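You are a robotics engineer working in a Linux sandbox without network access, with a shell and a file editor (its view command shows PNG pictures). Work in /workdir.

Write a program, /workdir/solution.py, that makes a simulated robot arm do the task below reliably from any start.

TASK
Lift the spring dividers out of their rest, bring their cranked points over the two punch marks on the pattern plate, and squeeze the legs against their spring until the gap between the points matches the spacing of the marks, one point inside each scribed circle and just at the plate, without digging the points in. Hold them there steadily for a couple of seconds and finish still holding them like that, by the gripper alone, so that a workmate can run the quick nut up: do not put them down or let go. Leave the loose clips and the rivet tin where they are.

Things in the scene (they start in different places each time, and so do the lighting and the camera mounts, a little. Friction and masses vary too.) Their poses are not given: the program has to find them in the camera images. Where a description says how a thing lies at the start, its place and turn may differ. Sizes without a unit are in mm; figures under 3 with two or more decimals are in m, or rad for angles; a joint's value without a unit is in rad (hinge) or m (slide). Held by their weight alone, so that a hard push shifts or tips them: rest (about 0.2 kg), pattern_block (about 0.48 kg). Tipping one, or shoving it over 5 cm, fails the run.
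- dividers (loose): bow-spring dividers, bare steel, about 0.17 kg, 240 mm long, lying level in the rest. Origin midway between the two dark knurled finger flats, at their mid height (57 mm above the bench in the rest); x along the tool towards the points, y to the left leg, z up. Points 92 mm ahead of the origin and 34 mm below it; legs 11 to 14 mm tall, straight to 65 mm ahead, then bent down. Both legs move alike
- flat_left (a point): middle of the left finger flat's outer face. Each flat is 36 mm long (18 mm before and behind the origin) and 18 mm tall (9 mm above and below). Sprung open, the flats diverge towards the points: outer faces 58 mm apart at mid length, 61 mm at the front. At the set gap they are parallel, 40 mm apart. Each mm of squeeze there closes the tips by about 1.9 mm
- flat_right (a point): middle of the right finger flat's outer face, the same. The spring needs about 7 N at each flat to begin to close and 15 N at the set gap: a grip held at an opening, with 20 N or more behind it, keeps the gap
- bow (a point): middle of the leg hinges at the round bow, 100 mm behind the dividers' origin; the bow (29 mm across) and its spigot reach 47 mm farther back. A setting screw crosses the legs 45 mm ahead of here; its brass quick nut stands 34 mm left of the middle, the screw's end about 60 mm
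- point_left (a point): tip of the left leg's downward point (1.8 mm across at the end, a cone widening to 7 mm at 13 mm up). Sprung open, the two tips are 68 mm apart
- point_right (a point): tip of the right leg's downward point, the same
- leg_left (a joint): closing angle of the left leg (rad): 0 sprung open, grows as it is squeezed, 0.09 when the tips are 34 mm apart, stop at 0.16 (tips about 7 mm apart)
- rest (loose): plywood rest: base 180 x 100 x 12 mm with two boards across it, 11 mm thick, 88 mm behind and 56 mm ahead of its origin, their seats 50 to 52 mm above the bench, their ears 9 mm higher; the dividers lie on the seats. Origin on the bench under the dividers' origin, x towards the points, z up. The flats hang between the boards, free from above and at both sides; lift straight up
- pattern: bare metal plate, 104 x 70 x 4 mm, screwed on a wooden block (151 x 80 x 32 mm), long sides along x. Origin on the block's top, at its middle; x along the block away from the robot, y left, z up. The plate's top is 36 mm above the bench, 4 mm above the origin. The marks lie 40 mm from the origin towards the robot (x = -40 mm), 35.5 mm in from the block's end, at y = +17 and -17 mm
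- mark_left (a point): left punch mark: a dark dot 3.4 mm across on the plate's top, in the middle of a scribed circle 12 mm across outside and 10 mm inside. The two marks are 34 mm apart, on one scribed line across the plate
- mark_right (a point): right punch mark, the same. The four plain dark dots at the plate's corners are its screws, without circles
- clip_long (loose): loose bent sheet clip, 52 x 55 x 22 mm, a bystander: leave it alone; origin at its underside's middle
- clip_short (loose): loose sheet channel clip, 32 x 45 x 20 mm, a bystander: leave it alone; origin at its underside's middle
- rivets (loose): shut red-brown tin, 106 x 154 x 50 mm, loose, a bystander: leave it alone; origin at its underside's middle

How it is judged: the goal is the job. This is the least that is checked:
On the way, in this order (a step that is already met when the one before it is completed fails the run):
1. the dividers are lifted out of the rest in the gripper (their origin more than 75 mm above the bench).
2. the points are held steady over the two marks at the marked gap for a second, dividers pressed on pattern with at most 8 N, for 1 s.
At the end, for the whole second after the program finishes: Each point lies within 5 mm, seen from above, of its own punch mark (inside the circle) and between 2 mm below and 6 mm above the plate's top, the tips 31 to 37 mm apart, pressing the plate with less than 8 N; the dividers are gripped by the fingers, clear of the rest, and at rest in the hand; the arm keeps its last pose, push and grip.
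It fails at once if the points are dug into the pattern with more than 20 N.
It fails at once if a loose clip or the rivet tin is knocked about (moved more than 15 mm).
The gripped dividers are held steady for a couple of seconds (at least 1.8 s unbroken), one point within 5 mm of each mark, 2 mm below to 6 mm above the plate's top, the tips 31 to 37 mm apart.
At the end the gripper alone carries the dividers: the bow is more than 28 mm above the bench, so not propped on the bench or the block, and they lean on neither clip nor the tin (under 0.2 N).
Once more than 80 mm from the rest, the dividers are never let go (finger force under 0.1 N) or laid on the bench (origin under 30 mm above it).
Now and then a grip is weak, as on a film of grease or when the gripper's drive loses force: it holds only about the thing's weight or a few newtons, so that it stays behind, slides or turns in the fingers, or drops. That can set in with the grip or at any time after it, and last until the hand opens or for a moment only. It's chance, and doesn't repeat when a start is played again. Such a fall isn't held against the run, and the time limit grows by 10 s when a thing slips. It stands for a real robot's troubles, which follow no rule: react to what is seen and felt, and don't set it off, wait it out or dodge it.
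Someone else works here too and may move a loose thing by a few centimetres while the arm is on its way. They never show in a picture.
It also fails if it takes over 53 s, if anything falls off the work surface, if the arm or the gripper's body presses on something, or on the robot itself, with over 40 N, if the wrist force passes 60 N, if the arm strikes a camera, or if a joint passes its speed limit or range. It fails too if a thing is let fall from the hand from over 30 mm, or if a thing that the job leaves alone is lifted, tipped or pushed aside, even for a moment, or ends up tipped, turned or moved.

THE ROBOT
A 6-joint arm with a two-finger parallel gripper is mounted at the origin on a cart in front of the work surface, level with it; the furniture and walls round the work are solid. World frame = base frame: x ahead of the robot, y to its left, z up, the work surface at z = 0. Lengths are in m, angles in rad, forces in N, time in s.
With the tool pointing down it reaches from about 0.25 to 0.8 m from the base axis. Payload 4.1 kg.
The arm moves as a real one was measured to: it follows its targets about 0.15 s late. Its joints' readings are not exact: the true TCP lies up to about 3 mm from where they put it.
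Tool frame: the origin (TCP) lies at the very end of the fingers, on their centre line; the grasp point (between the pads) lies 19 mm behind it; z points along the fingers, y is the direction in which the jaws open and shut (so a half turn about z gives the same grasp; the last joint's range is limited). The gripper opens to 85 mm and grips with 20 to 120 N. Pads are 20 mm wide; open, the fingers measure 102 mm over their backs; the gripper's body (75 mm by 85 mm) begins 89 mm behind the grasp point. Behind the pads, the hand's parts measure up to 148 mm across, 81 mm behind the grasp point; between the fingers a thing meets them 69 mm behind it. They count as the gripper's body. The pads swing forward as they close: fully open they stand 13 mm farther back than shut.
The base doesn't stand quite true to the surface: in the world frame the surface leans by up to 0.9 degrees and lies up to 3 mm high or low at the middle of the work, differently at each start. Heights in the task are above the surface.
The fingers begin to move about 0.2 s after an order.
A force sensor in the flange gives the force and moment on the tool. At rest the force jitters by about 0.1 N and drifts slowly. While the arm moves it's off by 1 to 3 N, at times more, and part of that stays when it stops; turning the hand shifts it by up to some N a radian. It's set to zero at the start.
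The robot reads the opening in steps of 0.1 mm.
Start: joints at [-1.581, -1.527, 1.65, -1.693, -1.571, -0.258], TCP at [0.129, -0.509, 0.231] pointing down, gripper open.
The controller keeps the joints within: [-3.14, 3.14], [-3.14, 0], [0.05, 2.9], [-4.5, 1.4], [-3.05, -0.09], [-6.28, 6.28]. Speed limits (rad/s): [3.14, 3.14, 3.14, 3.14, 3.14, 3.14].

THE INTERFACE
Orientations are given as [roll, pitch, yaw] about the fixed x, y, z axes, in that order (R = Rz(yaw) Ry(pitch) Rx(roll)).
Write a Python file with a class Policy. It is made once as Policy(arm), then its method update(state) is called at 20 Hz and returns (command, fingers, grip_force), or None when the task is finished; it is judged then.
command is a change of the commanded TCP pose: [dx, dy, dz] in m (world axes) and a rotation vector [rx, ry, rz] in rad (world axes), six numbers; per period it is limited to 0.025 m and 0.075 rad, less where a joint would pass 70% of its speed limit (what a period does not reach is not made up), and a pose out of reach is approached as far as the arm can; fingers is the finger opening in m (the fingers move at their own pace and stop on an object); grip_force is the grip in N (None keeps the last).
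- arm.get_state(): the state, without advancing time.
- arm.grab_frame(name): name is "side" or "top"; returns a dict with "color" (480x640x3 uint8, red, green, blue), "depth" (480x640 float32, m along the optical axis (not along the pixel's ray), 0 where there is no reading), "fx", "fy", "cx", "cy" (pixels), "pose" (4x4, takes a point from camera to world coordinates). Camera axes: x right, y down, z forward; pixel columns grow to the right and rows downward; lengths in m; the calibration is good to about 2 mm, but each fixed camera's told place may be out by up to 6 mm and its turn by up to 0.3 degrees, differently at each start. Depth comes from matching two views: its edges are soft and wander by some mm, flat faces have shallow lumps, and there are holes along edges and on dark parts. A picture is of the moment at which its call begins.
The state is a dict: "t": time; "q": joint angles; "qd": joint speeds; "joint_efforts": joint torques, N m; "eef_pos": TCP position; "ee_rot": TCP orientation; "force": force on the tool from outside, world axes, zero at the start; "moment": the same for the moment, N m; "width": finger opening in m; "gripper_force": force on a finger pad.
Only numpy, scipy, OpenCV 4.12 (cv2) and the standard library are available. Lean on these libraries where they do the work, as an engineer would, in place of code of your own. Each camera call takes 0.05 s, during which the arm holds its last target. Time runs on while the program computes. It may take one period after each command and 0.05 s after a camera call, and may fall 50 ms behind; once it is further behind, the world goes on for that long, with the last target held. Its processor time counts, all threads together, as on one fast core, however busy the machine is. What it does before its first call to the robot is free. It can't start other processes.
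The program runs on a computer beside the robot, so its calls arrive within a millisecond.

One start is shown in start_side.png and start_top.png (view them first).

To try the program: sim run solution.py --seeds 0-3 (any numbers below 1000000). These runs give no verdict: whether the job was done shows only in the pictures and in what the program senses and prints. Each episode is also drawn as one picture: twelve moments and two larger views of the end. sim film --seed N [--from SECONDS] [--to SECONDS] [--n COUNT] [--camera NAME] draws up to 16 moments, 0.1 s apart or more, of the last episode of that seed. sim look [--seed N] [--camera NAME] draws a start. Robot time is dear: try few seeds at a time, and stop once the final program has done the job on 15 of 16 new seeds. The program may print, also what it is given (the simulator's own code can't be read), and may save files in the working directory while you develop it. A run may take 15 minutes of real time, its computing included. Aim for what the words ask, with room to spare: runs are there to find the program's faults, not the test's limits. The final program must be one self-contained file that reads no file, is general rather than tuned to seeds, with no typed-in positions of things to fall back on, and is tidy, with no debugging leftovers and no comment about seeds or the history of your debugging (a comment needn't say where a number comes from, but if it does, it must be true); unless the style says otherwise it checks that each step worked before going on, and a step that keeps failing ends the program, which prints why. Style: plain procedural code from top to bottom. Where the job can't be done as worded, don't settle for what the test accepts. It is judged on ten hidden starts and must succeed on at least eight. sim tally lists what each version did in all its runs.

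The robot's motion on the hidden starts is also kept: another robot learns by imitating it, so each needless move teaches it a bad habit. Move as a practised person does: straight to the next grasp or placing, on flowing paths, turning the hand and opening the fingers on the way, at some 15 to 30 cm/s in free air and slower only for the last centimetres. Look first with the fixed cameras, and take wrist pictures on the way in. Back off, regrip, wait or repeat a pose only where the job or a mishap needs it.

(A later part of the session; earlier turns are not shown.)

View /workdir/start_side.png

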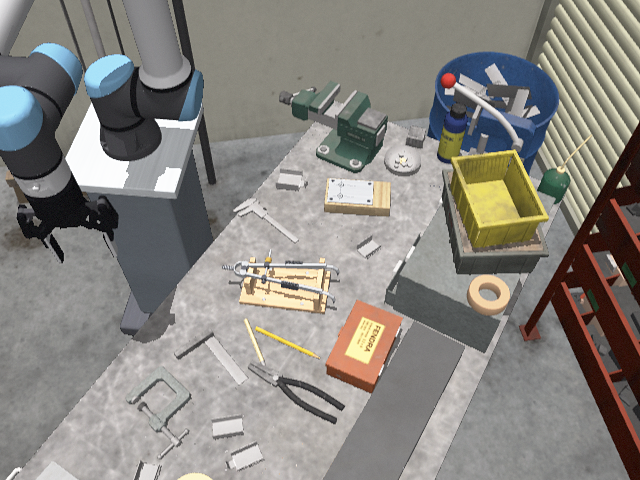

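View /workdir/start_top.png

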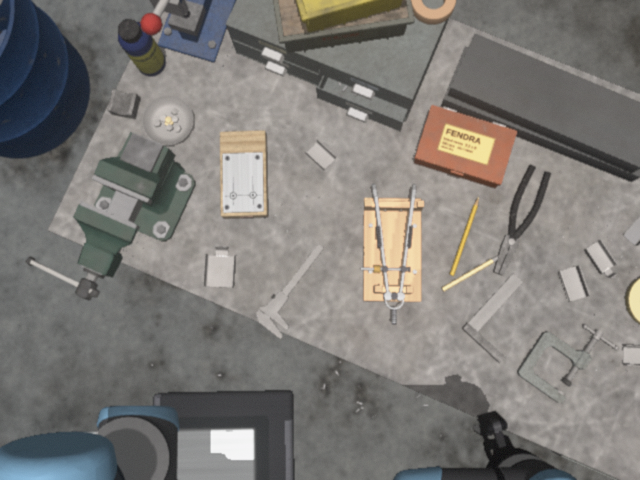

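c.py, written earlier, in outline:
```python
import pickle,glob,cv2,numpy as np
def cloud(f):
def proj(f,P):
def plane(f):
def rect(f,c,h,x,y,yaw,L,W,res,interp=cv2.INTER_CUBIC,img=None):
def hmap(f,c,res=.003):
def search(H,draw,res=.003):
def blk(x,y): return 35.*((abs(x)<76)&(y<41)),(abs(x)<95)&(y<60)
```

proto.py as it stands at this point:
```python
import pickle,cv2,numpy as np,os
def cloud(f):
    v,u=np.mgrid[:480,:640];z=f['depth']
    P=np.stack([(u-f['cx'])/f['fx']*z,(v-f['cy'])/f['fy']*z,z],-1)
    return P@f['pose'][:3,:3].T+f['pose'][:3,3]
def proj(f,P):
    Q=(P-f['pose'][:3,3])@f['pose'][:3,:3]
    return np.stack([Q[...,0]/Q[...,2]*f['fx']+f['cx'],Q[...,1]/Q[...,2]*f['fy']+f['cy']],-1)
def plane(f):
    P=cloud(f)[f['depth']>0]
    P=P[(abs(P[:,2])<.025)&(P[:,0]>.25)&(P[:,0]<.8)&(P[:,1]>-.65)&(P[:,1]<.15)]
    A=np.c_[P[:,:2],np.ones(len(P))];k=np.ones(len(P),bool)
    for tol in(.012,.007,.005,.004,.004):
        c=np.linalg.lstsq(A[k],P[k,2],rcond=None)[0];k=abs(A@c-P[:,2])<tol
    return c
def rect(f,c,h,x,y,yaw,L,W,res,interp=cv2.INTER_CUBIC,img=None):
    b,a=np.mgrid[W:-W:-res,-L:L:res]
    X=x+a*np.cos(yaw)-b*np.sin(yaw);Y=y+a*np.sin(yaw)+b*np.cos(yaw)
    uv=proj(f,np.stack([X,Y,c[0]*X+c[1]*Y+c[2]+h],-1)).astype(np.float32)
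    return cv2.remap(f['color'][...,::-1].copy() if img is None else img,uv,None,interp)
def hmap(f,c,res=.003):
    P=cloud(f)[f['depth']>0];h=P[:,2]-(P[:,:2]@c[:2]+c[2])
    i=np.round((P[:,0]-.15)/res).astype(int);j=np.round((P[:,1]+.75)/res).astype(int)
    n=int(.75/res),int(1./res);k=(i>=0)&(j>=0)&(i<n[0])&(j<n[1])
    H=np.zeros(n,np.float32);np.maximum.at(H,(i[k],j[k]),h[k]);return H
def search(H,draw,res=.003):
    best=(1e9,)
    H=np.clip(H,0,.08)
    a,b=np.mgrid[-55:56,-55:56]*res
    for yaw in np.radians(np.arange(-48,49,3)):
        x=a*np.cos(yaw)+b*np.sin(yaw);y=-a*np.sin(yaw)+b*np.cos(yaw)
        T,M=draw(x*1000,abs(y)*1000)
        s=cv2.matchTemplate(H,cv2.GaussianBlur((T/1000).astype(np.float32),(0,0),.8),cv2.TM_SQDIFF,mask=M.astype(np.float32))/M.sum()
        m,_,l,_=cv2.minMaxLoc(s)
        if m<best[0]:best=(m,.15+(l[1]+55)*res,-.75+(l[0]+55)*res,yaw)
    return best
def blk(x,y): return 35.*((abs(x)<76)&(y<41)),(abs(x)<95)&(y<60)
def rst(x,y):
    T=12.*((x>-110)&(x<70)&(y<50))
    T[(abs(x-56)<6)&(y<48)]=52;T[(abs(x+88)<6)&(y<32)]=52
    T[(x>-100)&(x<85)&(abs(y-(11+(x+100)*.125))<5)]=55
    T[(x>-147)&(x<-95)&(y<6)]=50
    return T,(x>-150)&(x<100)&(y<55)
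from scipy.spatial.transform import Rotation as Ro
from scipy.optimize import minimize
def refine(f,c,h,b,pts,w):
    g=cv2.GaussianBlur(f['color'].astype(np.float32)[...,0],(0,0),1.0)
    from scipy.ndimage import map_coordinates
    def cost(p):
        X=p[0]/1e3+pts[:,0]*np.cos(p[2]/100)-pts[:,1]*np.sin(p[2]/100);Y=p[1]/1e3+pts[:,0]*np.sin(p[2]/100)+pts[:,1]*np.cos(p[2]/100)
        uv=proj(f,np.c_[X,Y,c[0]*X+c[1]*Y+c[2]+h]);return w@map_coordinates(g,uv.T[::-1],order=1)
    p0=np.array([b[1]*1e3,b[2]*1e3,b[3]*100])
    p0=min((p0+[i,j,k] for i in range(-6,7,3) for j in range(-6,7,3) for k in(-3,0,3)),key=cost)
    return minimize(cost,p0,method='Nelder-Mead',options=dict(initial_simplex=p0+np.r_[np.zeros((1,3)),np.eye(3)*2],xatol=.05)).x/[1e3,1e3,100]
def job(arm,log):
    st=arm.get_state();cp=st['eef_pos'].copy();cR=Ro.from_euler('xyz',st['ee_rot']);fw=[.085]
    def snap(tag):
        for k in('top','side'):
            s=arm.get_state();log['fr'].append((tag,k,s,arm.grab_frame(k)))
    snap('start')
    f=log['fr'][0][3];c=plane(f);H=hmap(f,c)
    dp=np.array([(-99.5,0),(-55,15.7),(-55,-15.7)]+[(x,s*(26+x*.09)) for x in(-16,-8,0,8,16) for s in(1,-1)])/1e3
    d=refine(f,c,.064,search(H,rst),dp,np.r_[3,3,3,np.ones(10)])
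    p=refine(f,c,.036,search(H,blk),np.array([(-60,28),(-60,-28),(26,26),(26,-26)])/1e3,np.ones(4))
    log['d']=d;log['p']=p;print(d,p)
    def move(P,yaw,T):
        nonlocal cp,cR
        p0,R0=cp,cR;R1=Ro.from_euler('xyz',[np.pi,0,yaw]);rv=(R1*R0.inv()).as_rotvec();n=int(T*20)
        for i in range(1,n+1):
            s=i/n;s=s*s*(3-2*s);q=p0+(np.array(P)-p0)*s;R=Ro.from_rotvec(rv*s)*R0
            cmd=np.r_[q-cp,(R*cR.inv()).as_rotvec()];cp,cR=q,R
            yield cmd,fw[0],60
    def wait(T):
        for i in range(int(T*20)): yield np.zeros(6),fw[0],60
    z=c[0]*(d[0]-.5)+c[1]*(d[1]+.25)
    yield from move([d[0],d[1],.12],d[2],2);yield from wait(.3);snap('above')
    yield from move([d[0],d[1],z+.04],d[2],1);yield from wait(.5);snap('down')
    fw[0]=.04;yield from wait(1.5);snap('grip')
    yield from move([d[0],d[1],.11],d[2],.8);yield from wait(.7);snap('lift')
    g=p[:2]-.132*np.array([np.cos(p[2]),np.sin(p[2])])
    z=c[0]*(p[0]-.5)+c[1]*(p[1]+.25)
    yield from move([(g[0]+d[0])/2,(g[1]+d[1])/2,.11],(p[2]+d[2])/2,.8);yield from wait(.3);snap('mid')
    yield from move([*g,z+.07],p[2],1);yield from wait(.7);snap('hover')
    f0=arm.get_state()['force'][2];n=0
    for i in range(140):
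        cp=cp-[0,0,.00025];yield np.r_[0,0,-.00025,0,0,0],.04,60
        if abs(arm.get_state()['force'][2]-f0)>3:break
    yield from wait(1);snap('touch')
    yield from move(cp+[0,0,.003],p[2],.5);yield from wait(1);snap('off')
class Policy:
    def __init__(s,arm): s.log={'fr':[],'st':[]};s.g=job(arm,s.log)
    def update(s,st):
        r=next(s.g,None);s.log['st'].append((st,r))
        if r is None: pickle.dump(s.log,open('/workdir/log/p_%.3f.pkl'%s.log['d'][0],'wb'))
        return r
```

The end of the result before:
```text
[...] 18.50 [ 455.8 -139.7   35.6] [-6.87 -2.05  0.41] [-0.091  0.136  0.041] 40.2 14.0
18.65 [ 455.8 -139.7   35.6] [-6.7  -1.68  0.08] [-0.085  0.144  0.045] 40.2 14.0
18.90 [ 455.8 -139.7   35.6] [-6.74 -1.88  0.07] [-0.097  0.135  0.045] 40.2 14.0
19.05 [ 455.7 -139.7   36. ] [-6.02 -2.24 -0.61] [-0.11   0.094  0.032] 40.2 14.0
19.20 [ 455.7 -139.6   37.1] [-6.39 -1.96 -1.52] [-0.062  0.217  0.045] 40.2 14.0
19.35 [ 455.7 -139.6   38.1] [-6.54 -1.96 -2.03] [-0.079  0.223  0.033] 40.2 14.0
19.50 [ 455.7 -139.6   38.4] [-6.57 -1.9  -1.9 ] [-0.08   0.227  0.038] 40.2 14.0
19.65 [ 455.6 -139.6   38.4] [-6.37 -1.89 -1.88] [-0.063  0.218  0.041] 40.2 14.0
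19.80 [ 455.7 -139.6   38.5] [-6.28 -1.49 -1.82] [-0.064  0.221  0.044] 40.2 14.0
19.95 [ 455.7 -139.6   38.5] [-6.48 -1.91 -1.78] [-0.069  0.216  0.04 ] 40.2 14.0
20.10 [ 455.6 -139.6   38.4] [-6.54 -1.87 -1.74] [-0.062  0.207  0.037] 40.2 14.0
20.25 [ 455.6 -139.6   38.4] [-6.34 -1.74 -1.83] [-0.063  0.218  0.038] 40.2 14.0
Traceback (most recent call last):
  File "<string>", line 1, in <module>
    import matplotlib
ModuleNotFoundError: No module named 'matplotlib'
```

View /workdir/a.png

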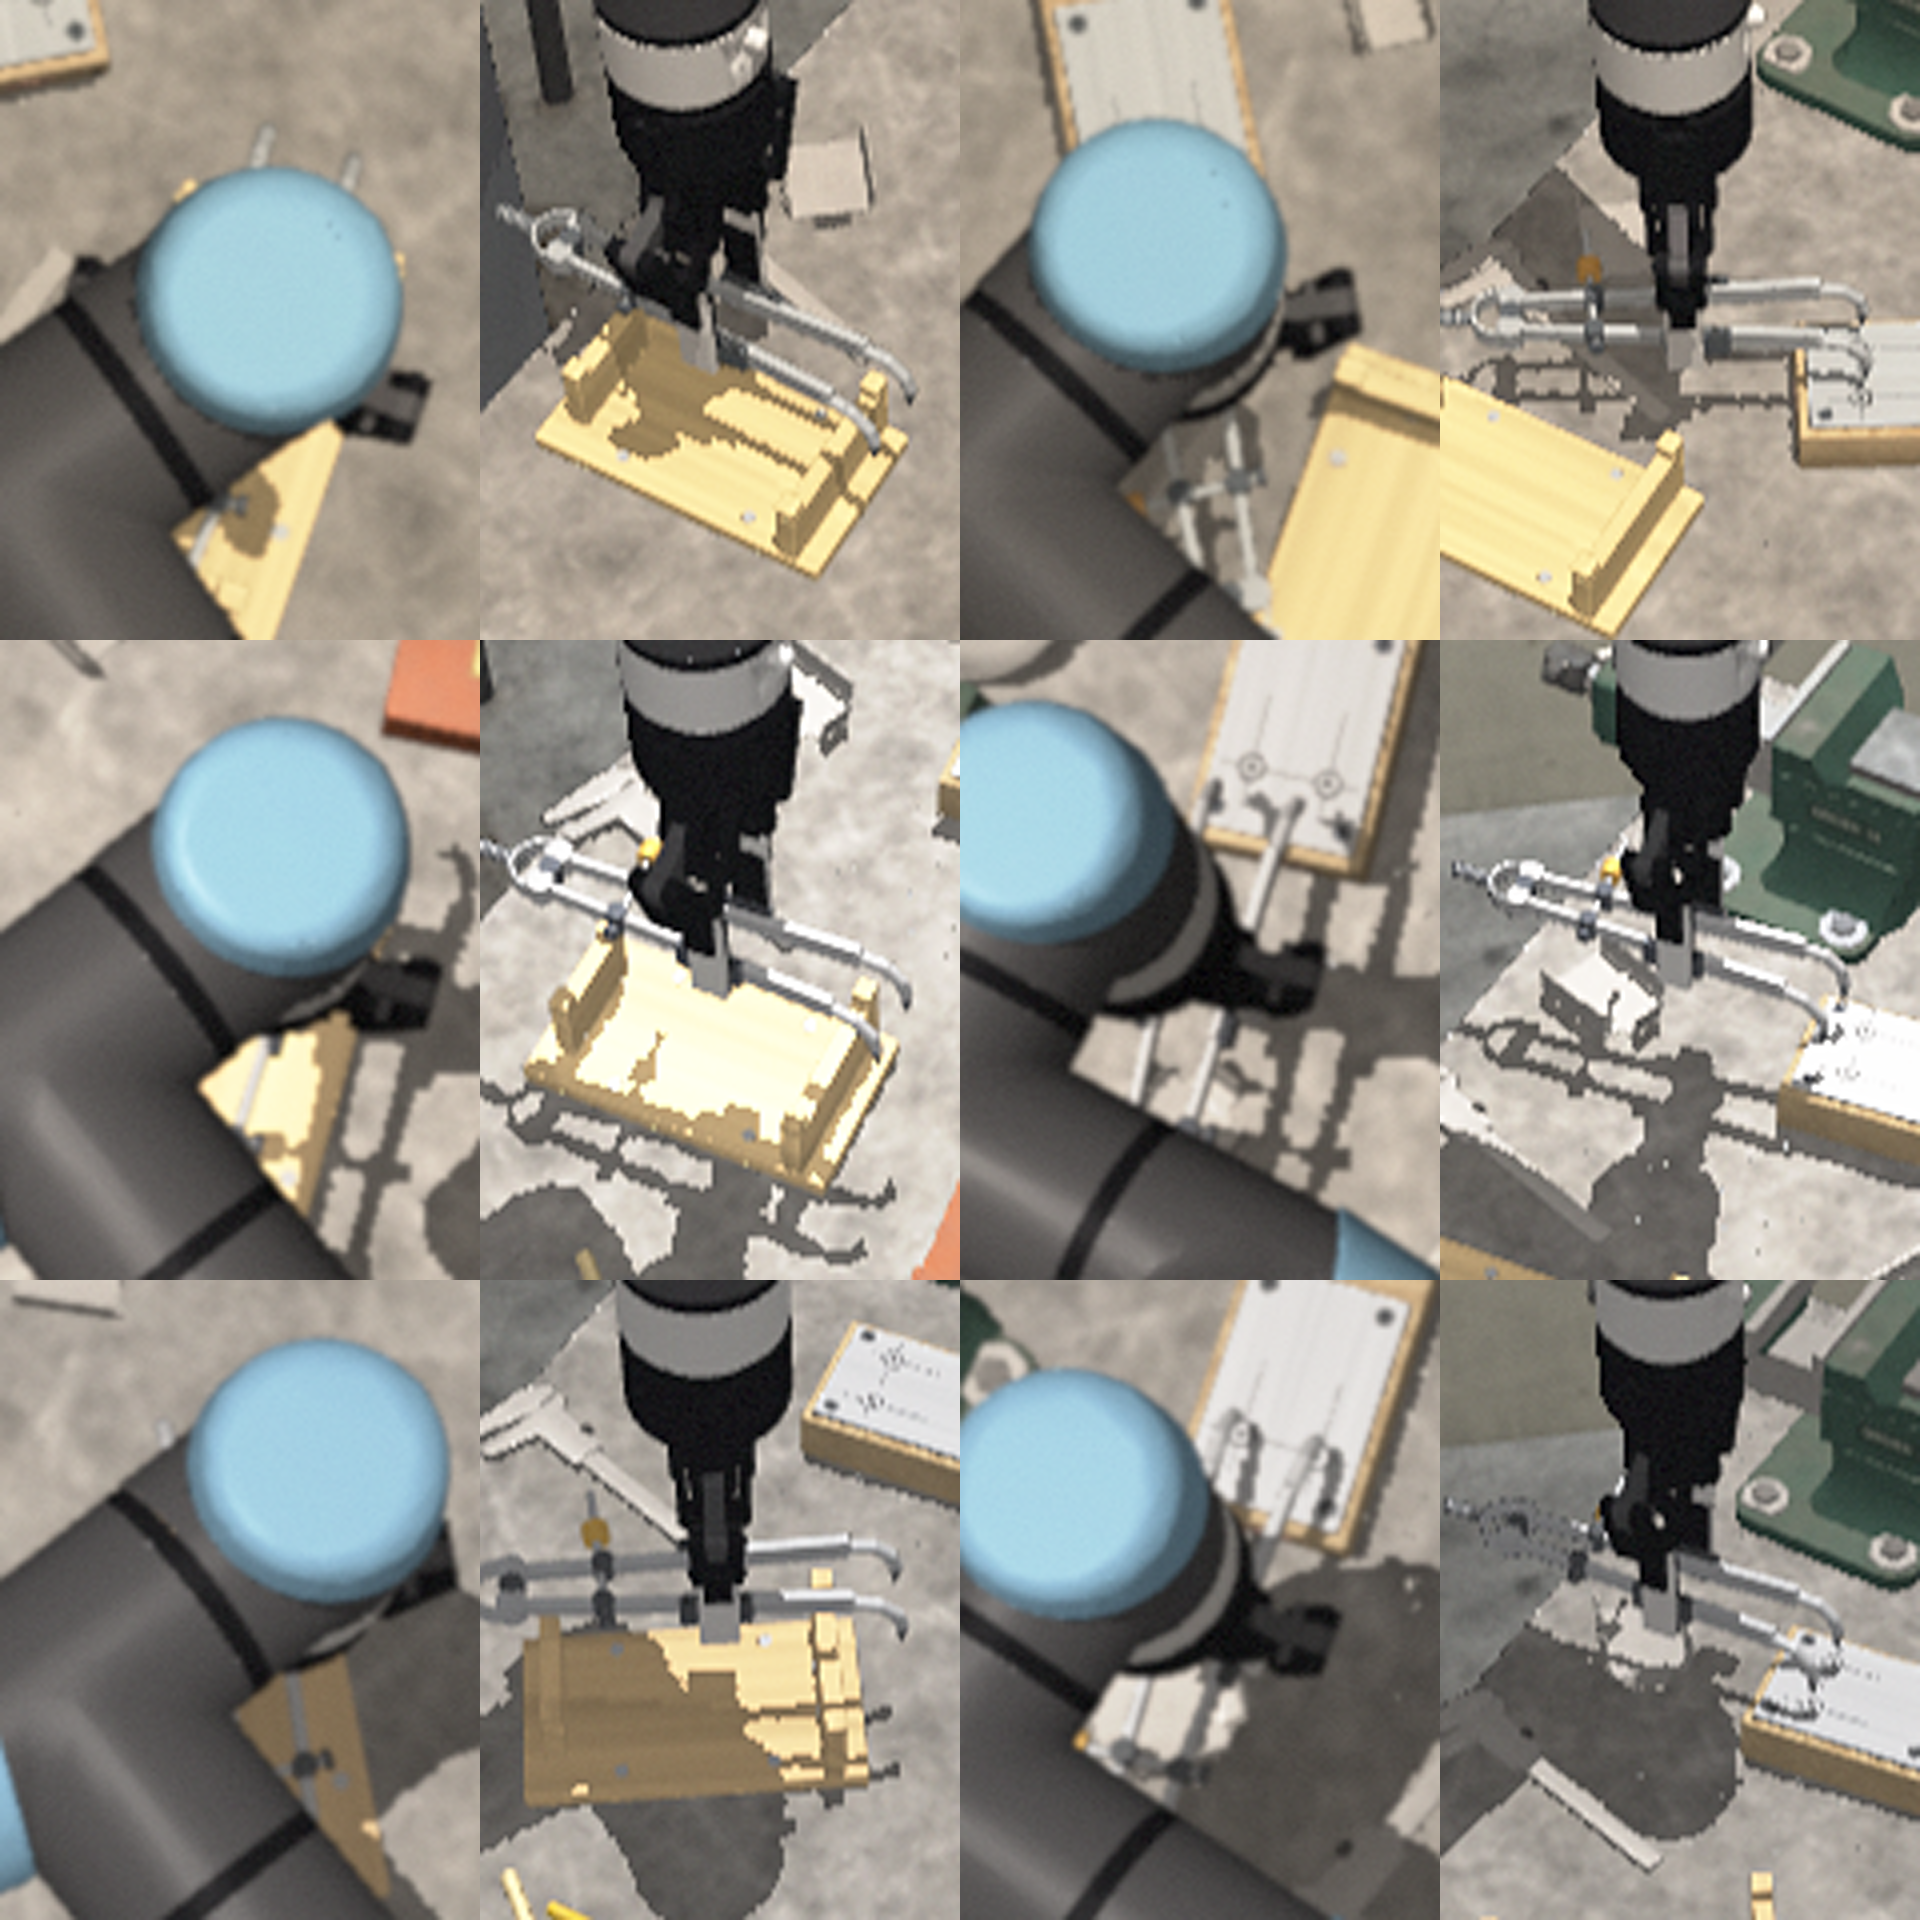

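```bash
cd /workdir; python3 - <<'E'
s=open('proto.py').read()
a=s.index("    fw[0]=.04;yield");b=s.index("class Policy")
s=s[:a]+'''    fw[0]=.066;yield from wait(.2)
    for i in range(1,11):
        fw[0]=.066-.0026*i;cp=cp+[0,0,.0005];yield np.r_[0,0,.0005,0,0,0],fw[0],60
    yield from wait(.6);snap('grip')
    yield from move([d[0],d[1],.2],d[2],.8)
    rng=np.random.default_rng(0)
    for tag,P,R in(('prof',[.45,-.6,.42],Ro.from_euler('x',-.9)*Ro.from_euler('xyz',[np.pi,0,0])),('norm',[.45,-.5,.36],Ro.from_euler('xyz',[np.pi,0,0])),('front',[.45,-.45,.36],Ro.from_euler('xyz',[np.pi,0,-1.4]))):
        yield from move(P,R,2.2);yield from wait(.3)
        for i in range(22):
            yield from move(np.array(P)+rng.uniform(-.008,.008,3),R,.2);s=arm.get_state();log['fr'].append((tag,'side',s,arm.grab_frame('side')))
'''+s[b:]
s=s.replace("R1=Ro.from_euler('xyz',[np.pi,0,yaw])","R1=yaw if isinstance(yaw,Ro) else Ro.from_euler('xyz',[np.pi,0,yaw])").replace('log/p_','log/g_')
open('proto2.py','w').write(s)
E
sim run proto2.py --seeds 3
cat > v6.py <<'E'
from c import *
from scipy.spatial.transform import Rotation as Ro
L=pickle.load(open(glob.glob('log/g_*')[0],'rb'))
for s,r in L['st'][74:110]: print('%.2f'%s['t'],(s['eef_pos']*1e3).round(1),s['force'].round(2),s['moment'].round(3),round(s['width']*1e3,1),round(s['gripper_force'],1),r[1])
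out=[]
for T in('prof','norm','front'):
    ims=[]
    fr=[(s,f) for tag,k,s,f in L['fr'] if tag==T]
    for s,f in fr:
        R=Ro.from_euler('xyz',s['ee_rot']).as_matrix()@np.diag([1,-1,-1])
        b,a=np.mgrid[.06:-.06:-.0002,-.17:.12:.0002]
        Q=np.stack([a,a*0-.017,b+.019],-1) if T=='prof' else np.stack([a,b,a*0+.019],-1) if T=='norm' else np.stack([a,b,a*0+.019-.03],-1)
        uv=proj(f,Q@R.T+s['eef_pos']).astype(np.float32)
        ims.append(cv2.remap(f['color'][...,::-1].copy(),uv,None,cv2.INTER_NEAREST))
    out.append(np.mean(ims,0))
cv2.imwrite('a.png',np.vstack(out).astype(np.uint8))
E
python3 v6.py
```

View /workdir/a.png

```text
seed 3: stopped at 30.63 s: the program stopped with an error, or used up its computing time (30.63 s, 0.33 s of it while the program computed)
  peaks (forces smoothed over 0.04 s; joint_speed as a share of its limit): {'wrist_N': 3.6, 'joint_speed': 0.31}; upsets: ['pattern_block was moved 25 mm at 2.2 s']
  printed:
    Traceback (most recent call last):
      File "/workdir/proto2.py", line 92, in update
        if r is None: pickle.dump(s.log,open('/workdir/log/g_%.3f.pkl'%s.log['d'][0],'wb'))
                      ~~~~~~~~~~~^^^^^^^^^^^^^^^^^^^^^^^^^^^^^^^^^^^^^^^^^^^^^^^^^^^^^^^^^^
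    OSError: [Errno 27] File too large
    [ 0.44839051 -0.41835989 -0.2070922 ] [ 0.53482099 -0.1843394  -0.00793601]
seed 3 drawn, picture: /workdir/pics/film_10_3.png
1 run
Traceback (most recent call last):
  File "/workdir/v6.py", line 3, in <module>
    L=pickle.load(open(glob.glob('log/g_*')[0],'rb'))
_pickle.UnpicklingError: pickle data was truncated
```

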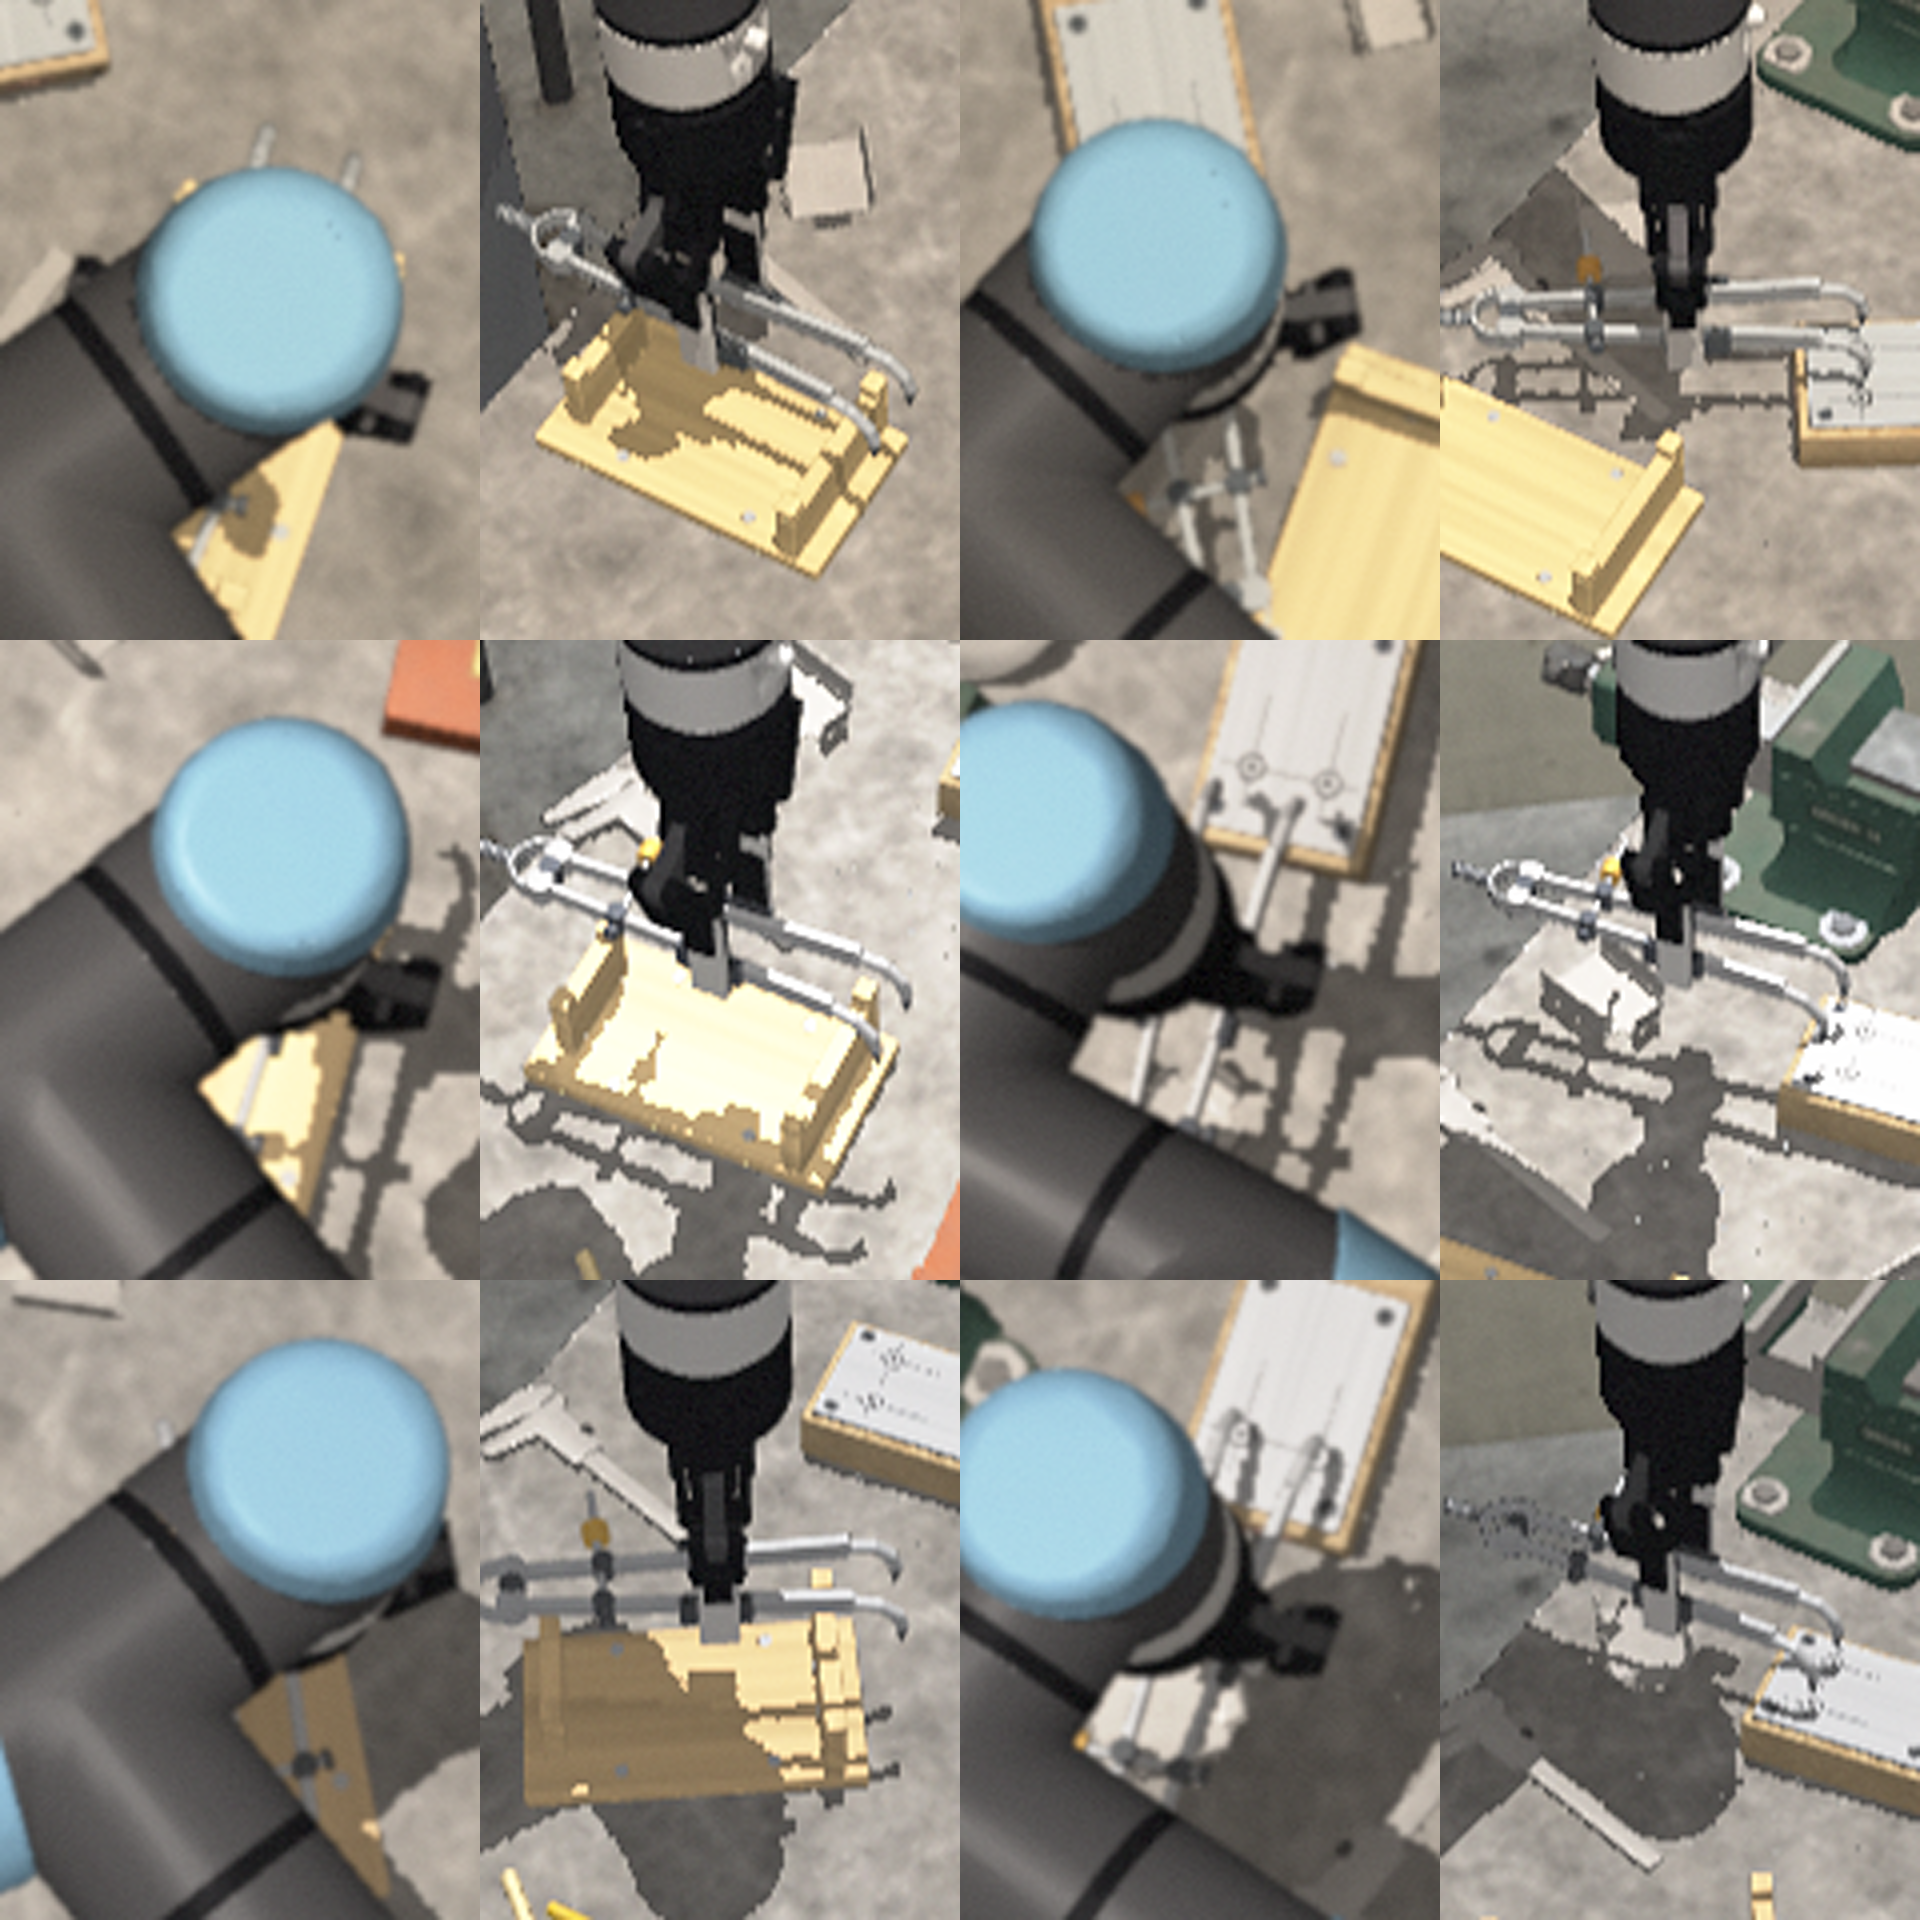

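```bash
cd /workdir; ls -la log; rm log/g_*; python3 - <<'E'
s=open('proto2.py').read()
s=s.replace("log['fr'].append((tag,'side',s,arm.grab_frame('side')))","f=arm.grab_frame('side');del f['depth'];f['color']=cv2.imencode('.png',f['color'])[1];log['fr'].append((tag,'side',s,f))").replace('range(22)','range(18)')
open('proto2.py','w').write(s)
s=open('v6.py').read()
s=s.replace("f['color'][...,::-1]","cv2.imdecode(f['color'],1)[...,::-1]")
open('v6.py','w').write(s)
E
sim run proto2.py --seeds 3; python3 v6.py
```

View /workdir/a.png

```text
total 179636
drwxr-xr-x 2 agent agent     4096 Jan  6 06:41 .
drwxr-xr-x 5 agent agent     4096 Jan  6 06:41 ..
-rw-r--r-- 1 agent agent 67108864 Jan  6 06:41 g_0.448.pkl
-rw-r--r-- 1 agent agent 38949828 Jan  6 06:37 p_0.398.pkl
-rw-r--r-- 1 agent agent 38922504 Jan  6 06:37 p_0.444.pkl
-rw-r--r-- 1 agent agent 38949828 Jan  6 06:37 p_0.476.pkl
seed 3: ran (28.95 s, 0.35 s of it while the program computed)
  peaks (forces smoothed over 0.04 s; joint_speed as a share of its limit): {'wrist_N': 3.6, 'joint_speed': 0.31}; upsets: ['pattern_block was moved 25 mm at 2.2 s']
  printed:
    [ 0.44839051 -0.41835989 -0.2070922 ] [ 0.53482099 -0.1843394  -0.00793601]
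seed 3 drawn, picture: /workdir/pics/film_11_3.png
1 run
4.25 [ 448.4 -418.4   39.4] [-1.65  0.6   0.13] [-0.003  0.017  0.002] 85.0 0.0 0.085
4.30 [ 448.4 -418.4   39.4] [-1.49  0.38  0.44] [0.008 0.004 0.006] 85.0 0.0 0.085
4.35 [ 448.4 -418.4   39.4] [-1.86  0.28  0.03] [-0.005  0.018 -0.012] 85.0 0.0 0.066
4.50 [ 448.4 -418.4   39.4] [-1.7   0.16  0.2 ] [ 0.004  0.016 -0.015] 85.0 0.0 0.066
4.55 [ 448.4 -418.4   39.4] [-1.56  0.19  0.25] [-0.     0.018 -0.006] 85.0 0.0 0.066
4.60 [ 448.4 -418.4   39.4] [-1.49 -0.08  0.36] [-0.004  0.018 -0.009] 85.0 0.0 0.066
4.65 [ 448.4 -418.4   39.4] [-1.6   0.24  0.29] [ 0.003  0.02  -0.003] 85.0 0.0 0.0634
4.70 [ 448.4 -418.4   39.4] [-1.61  0.4   0.35] [-0.003  0.016 -0.002] 79.0 0.0 0.06080000000000001
4.75 [ 448.4 -418.3   39.5] [-1.41  0.07  0.01] [-0.013  0.017 -0.005] 71.7 0.0 0.0582
4.80 [ 448.4 -418.3   39.7] [-1.74  0.34 -0.34] [ 0.029  0.025 -0.004] 66.3 0.0 0.055600000000000004
4.85 [ 448.4 -418.3   40.1] [-1.77  0.56 -0.22] [-0.001  0.013 -0.005] 66.0 0.0 0.053000000000000005
4.90 [ 448.4 -418.3   40.5] [-1.97  0.31 -0.15] [ 0.007  0.016 -0.007] 63.5 0.0 0.0504
4.95 [ 448.4 -418.3   41. ] [-2.21  0.29 -0.24] [-0.002  0.035 -0.006] 60.9 0.0 0.0478
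5.00 [ 448.4 -418.4   41.6] [-1.47 -0.11 -2.01] [-0.062 -0.036 -0.004] 58.4 6.8 0.045200000000000004
5.05 [ 448.5 -418.4   42.1] [-1.06 -0.03 -1.79] [-0.014 -0.035  0.003] 55.8 7.8 0.042600000000000006
5.10 [ 448.5 -418.4   42.6] [-0.95 -0.17 -1.52] [-0.012 -0.025 -0.002] 53.3 8.7 0.04000000000000001
5.15 [ 448.5 -418.4   43.1] [-1.06  0.02 -2.05] [-0.021 -0.016  0.001] 50.7 9.7 0.04000000000000001
5.20 [ 448.5 -418.4   43.6] [-1.21 -0.02 -2.35] [-0.015  0.01  -0.006] 48.1 10.7 0.04000000000000001
5.25 [ 448.5 -418.4   44. ] [-1.25  0.22 -1.92] [-0.006 -0.004 -0.004] 45.6 11.7 0.04000000000000001
5.30 [ 448.5 -418.5   44.3] [-1.18  0.37 -0.38] [ 0.042 -0.082 -0.008] 43.0 13.0 0.04000000000000001
5.35 [ 448.6 -418.6   44.6] [-0.79  0.53  2.03] [ 0.048 -0.075 -0.024] 40.3 14.6 0.04000000000000001
5.40 [ 448.6 -418.6   44.6] [-0.81 -0.15  1.54] [-0.098 -0.155 -0.013] 40.3 14.4 0.04000000000000001
5.45 [ 448.6 -418.5   44.6] [-0.67 -0.07  1.45] [-0.111 -0.179 -0.013] 40.3 14.3 0.04000000000000001
5.50 [ 448.5 -418.5   44.6] [-0.93 -0.18  1.04] [-0.11  -0.162 -0.008] 40.3 14.3 0.04000000000000001
5.55 [ 448.5 -418.5   44.6] [-0.64 -0.41  1.07] [-0.128 -0.191 -0.001] 40.3 14.3 0.04000000000000001
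5.60 [ 448.5 -418.5   44.6] [-0.78 -0.42  1.18] [-0.117 -0.171 -0.014] 40.3 14.3 0.04000000000000001
5.65 [ 448.5 -418.5   44.6] [-0.55 -0.14  1.15] [-0.118 -0.169 -0.006] 40.3 14.3 0.04000000000000001
5.70 [ 448.5 -418.5   44.7] [-0.8  -0.15  1.  ] [-0.118 -0.173 -0.009] 40.3 14.3 0.04000000000000001
5.75 [ 448.5 -418.5   44.7] [-0.62 -0.1   1.21] [-0.125 -0.171 -0.005] 40.3 14.3 0.04000000000000001
5.90 [ 448.5 -418.5   44.7] [-0.97 -0.07  0.94] [-0.125 -0.153 -0.   ] 40.3 14.2 0.04000000000000001
5.95 [ 448.4 -418.4   44.8] [-1.12  0.14 -2.94] [-0.003  0.014 -0.005] 40.2 14.2 0.04000000000000001
6.00 [ 448.2 -418.1   46. ] [-2.03  0.3  -3.76] [0.012 0.016 0.007] 40.2 14.2 0.04000000000000001
6.05 [ 448.1 -418.    49.2] [-1.72 -0.06 -3.12] [-0.004  0.024 -0.001] 40.2 14.2 0.04000000000000001
6.10 [ 448.1 -418.    54.7] [-1.23 -0.31 -3.68] [-0.     0.017 -0.008] 40.2 14.2 0.04000000000000001
6.15 [ 448.2 -418.1   62.5] [-1.73 -0.25 -3.69] [ 0.003  0.018 -0.   ] 40.2 14.2 0.04000000000000001
6.20 [ 448.3 -418.2   72.3] [-1.89 -0.9  -3.2 ] [-0.001  0.014 -0.007] 40.2 14.2 0.04000000000000001
```

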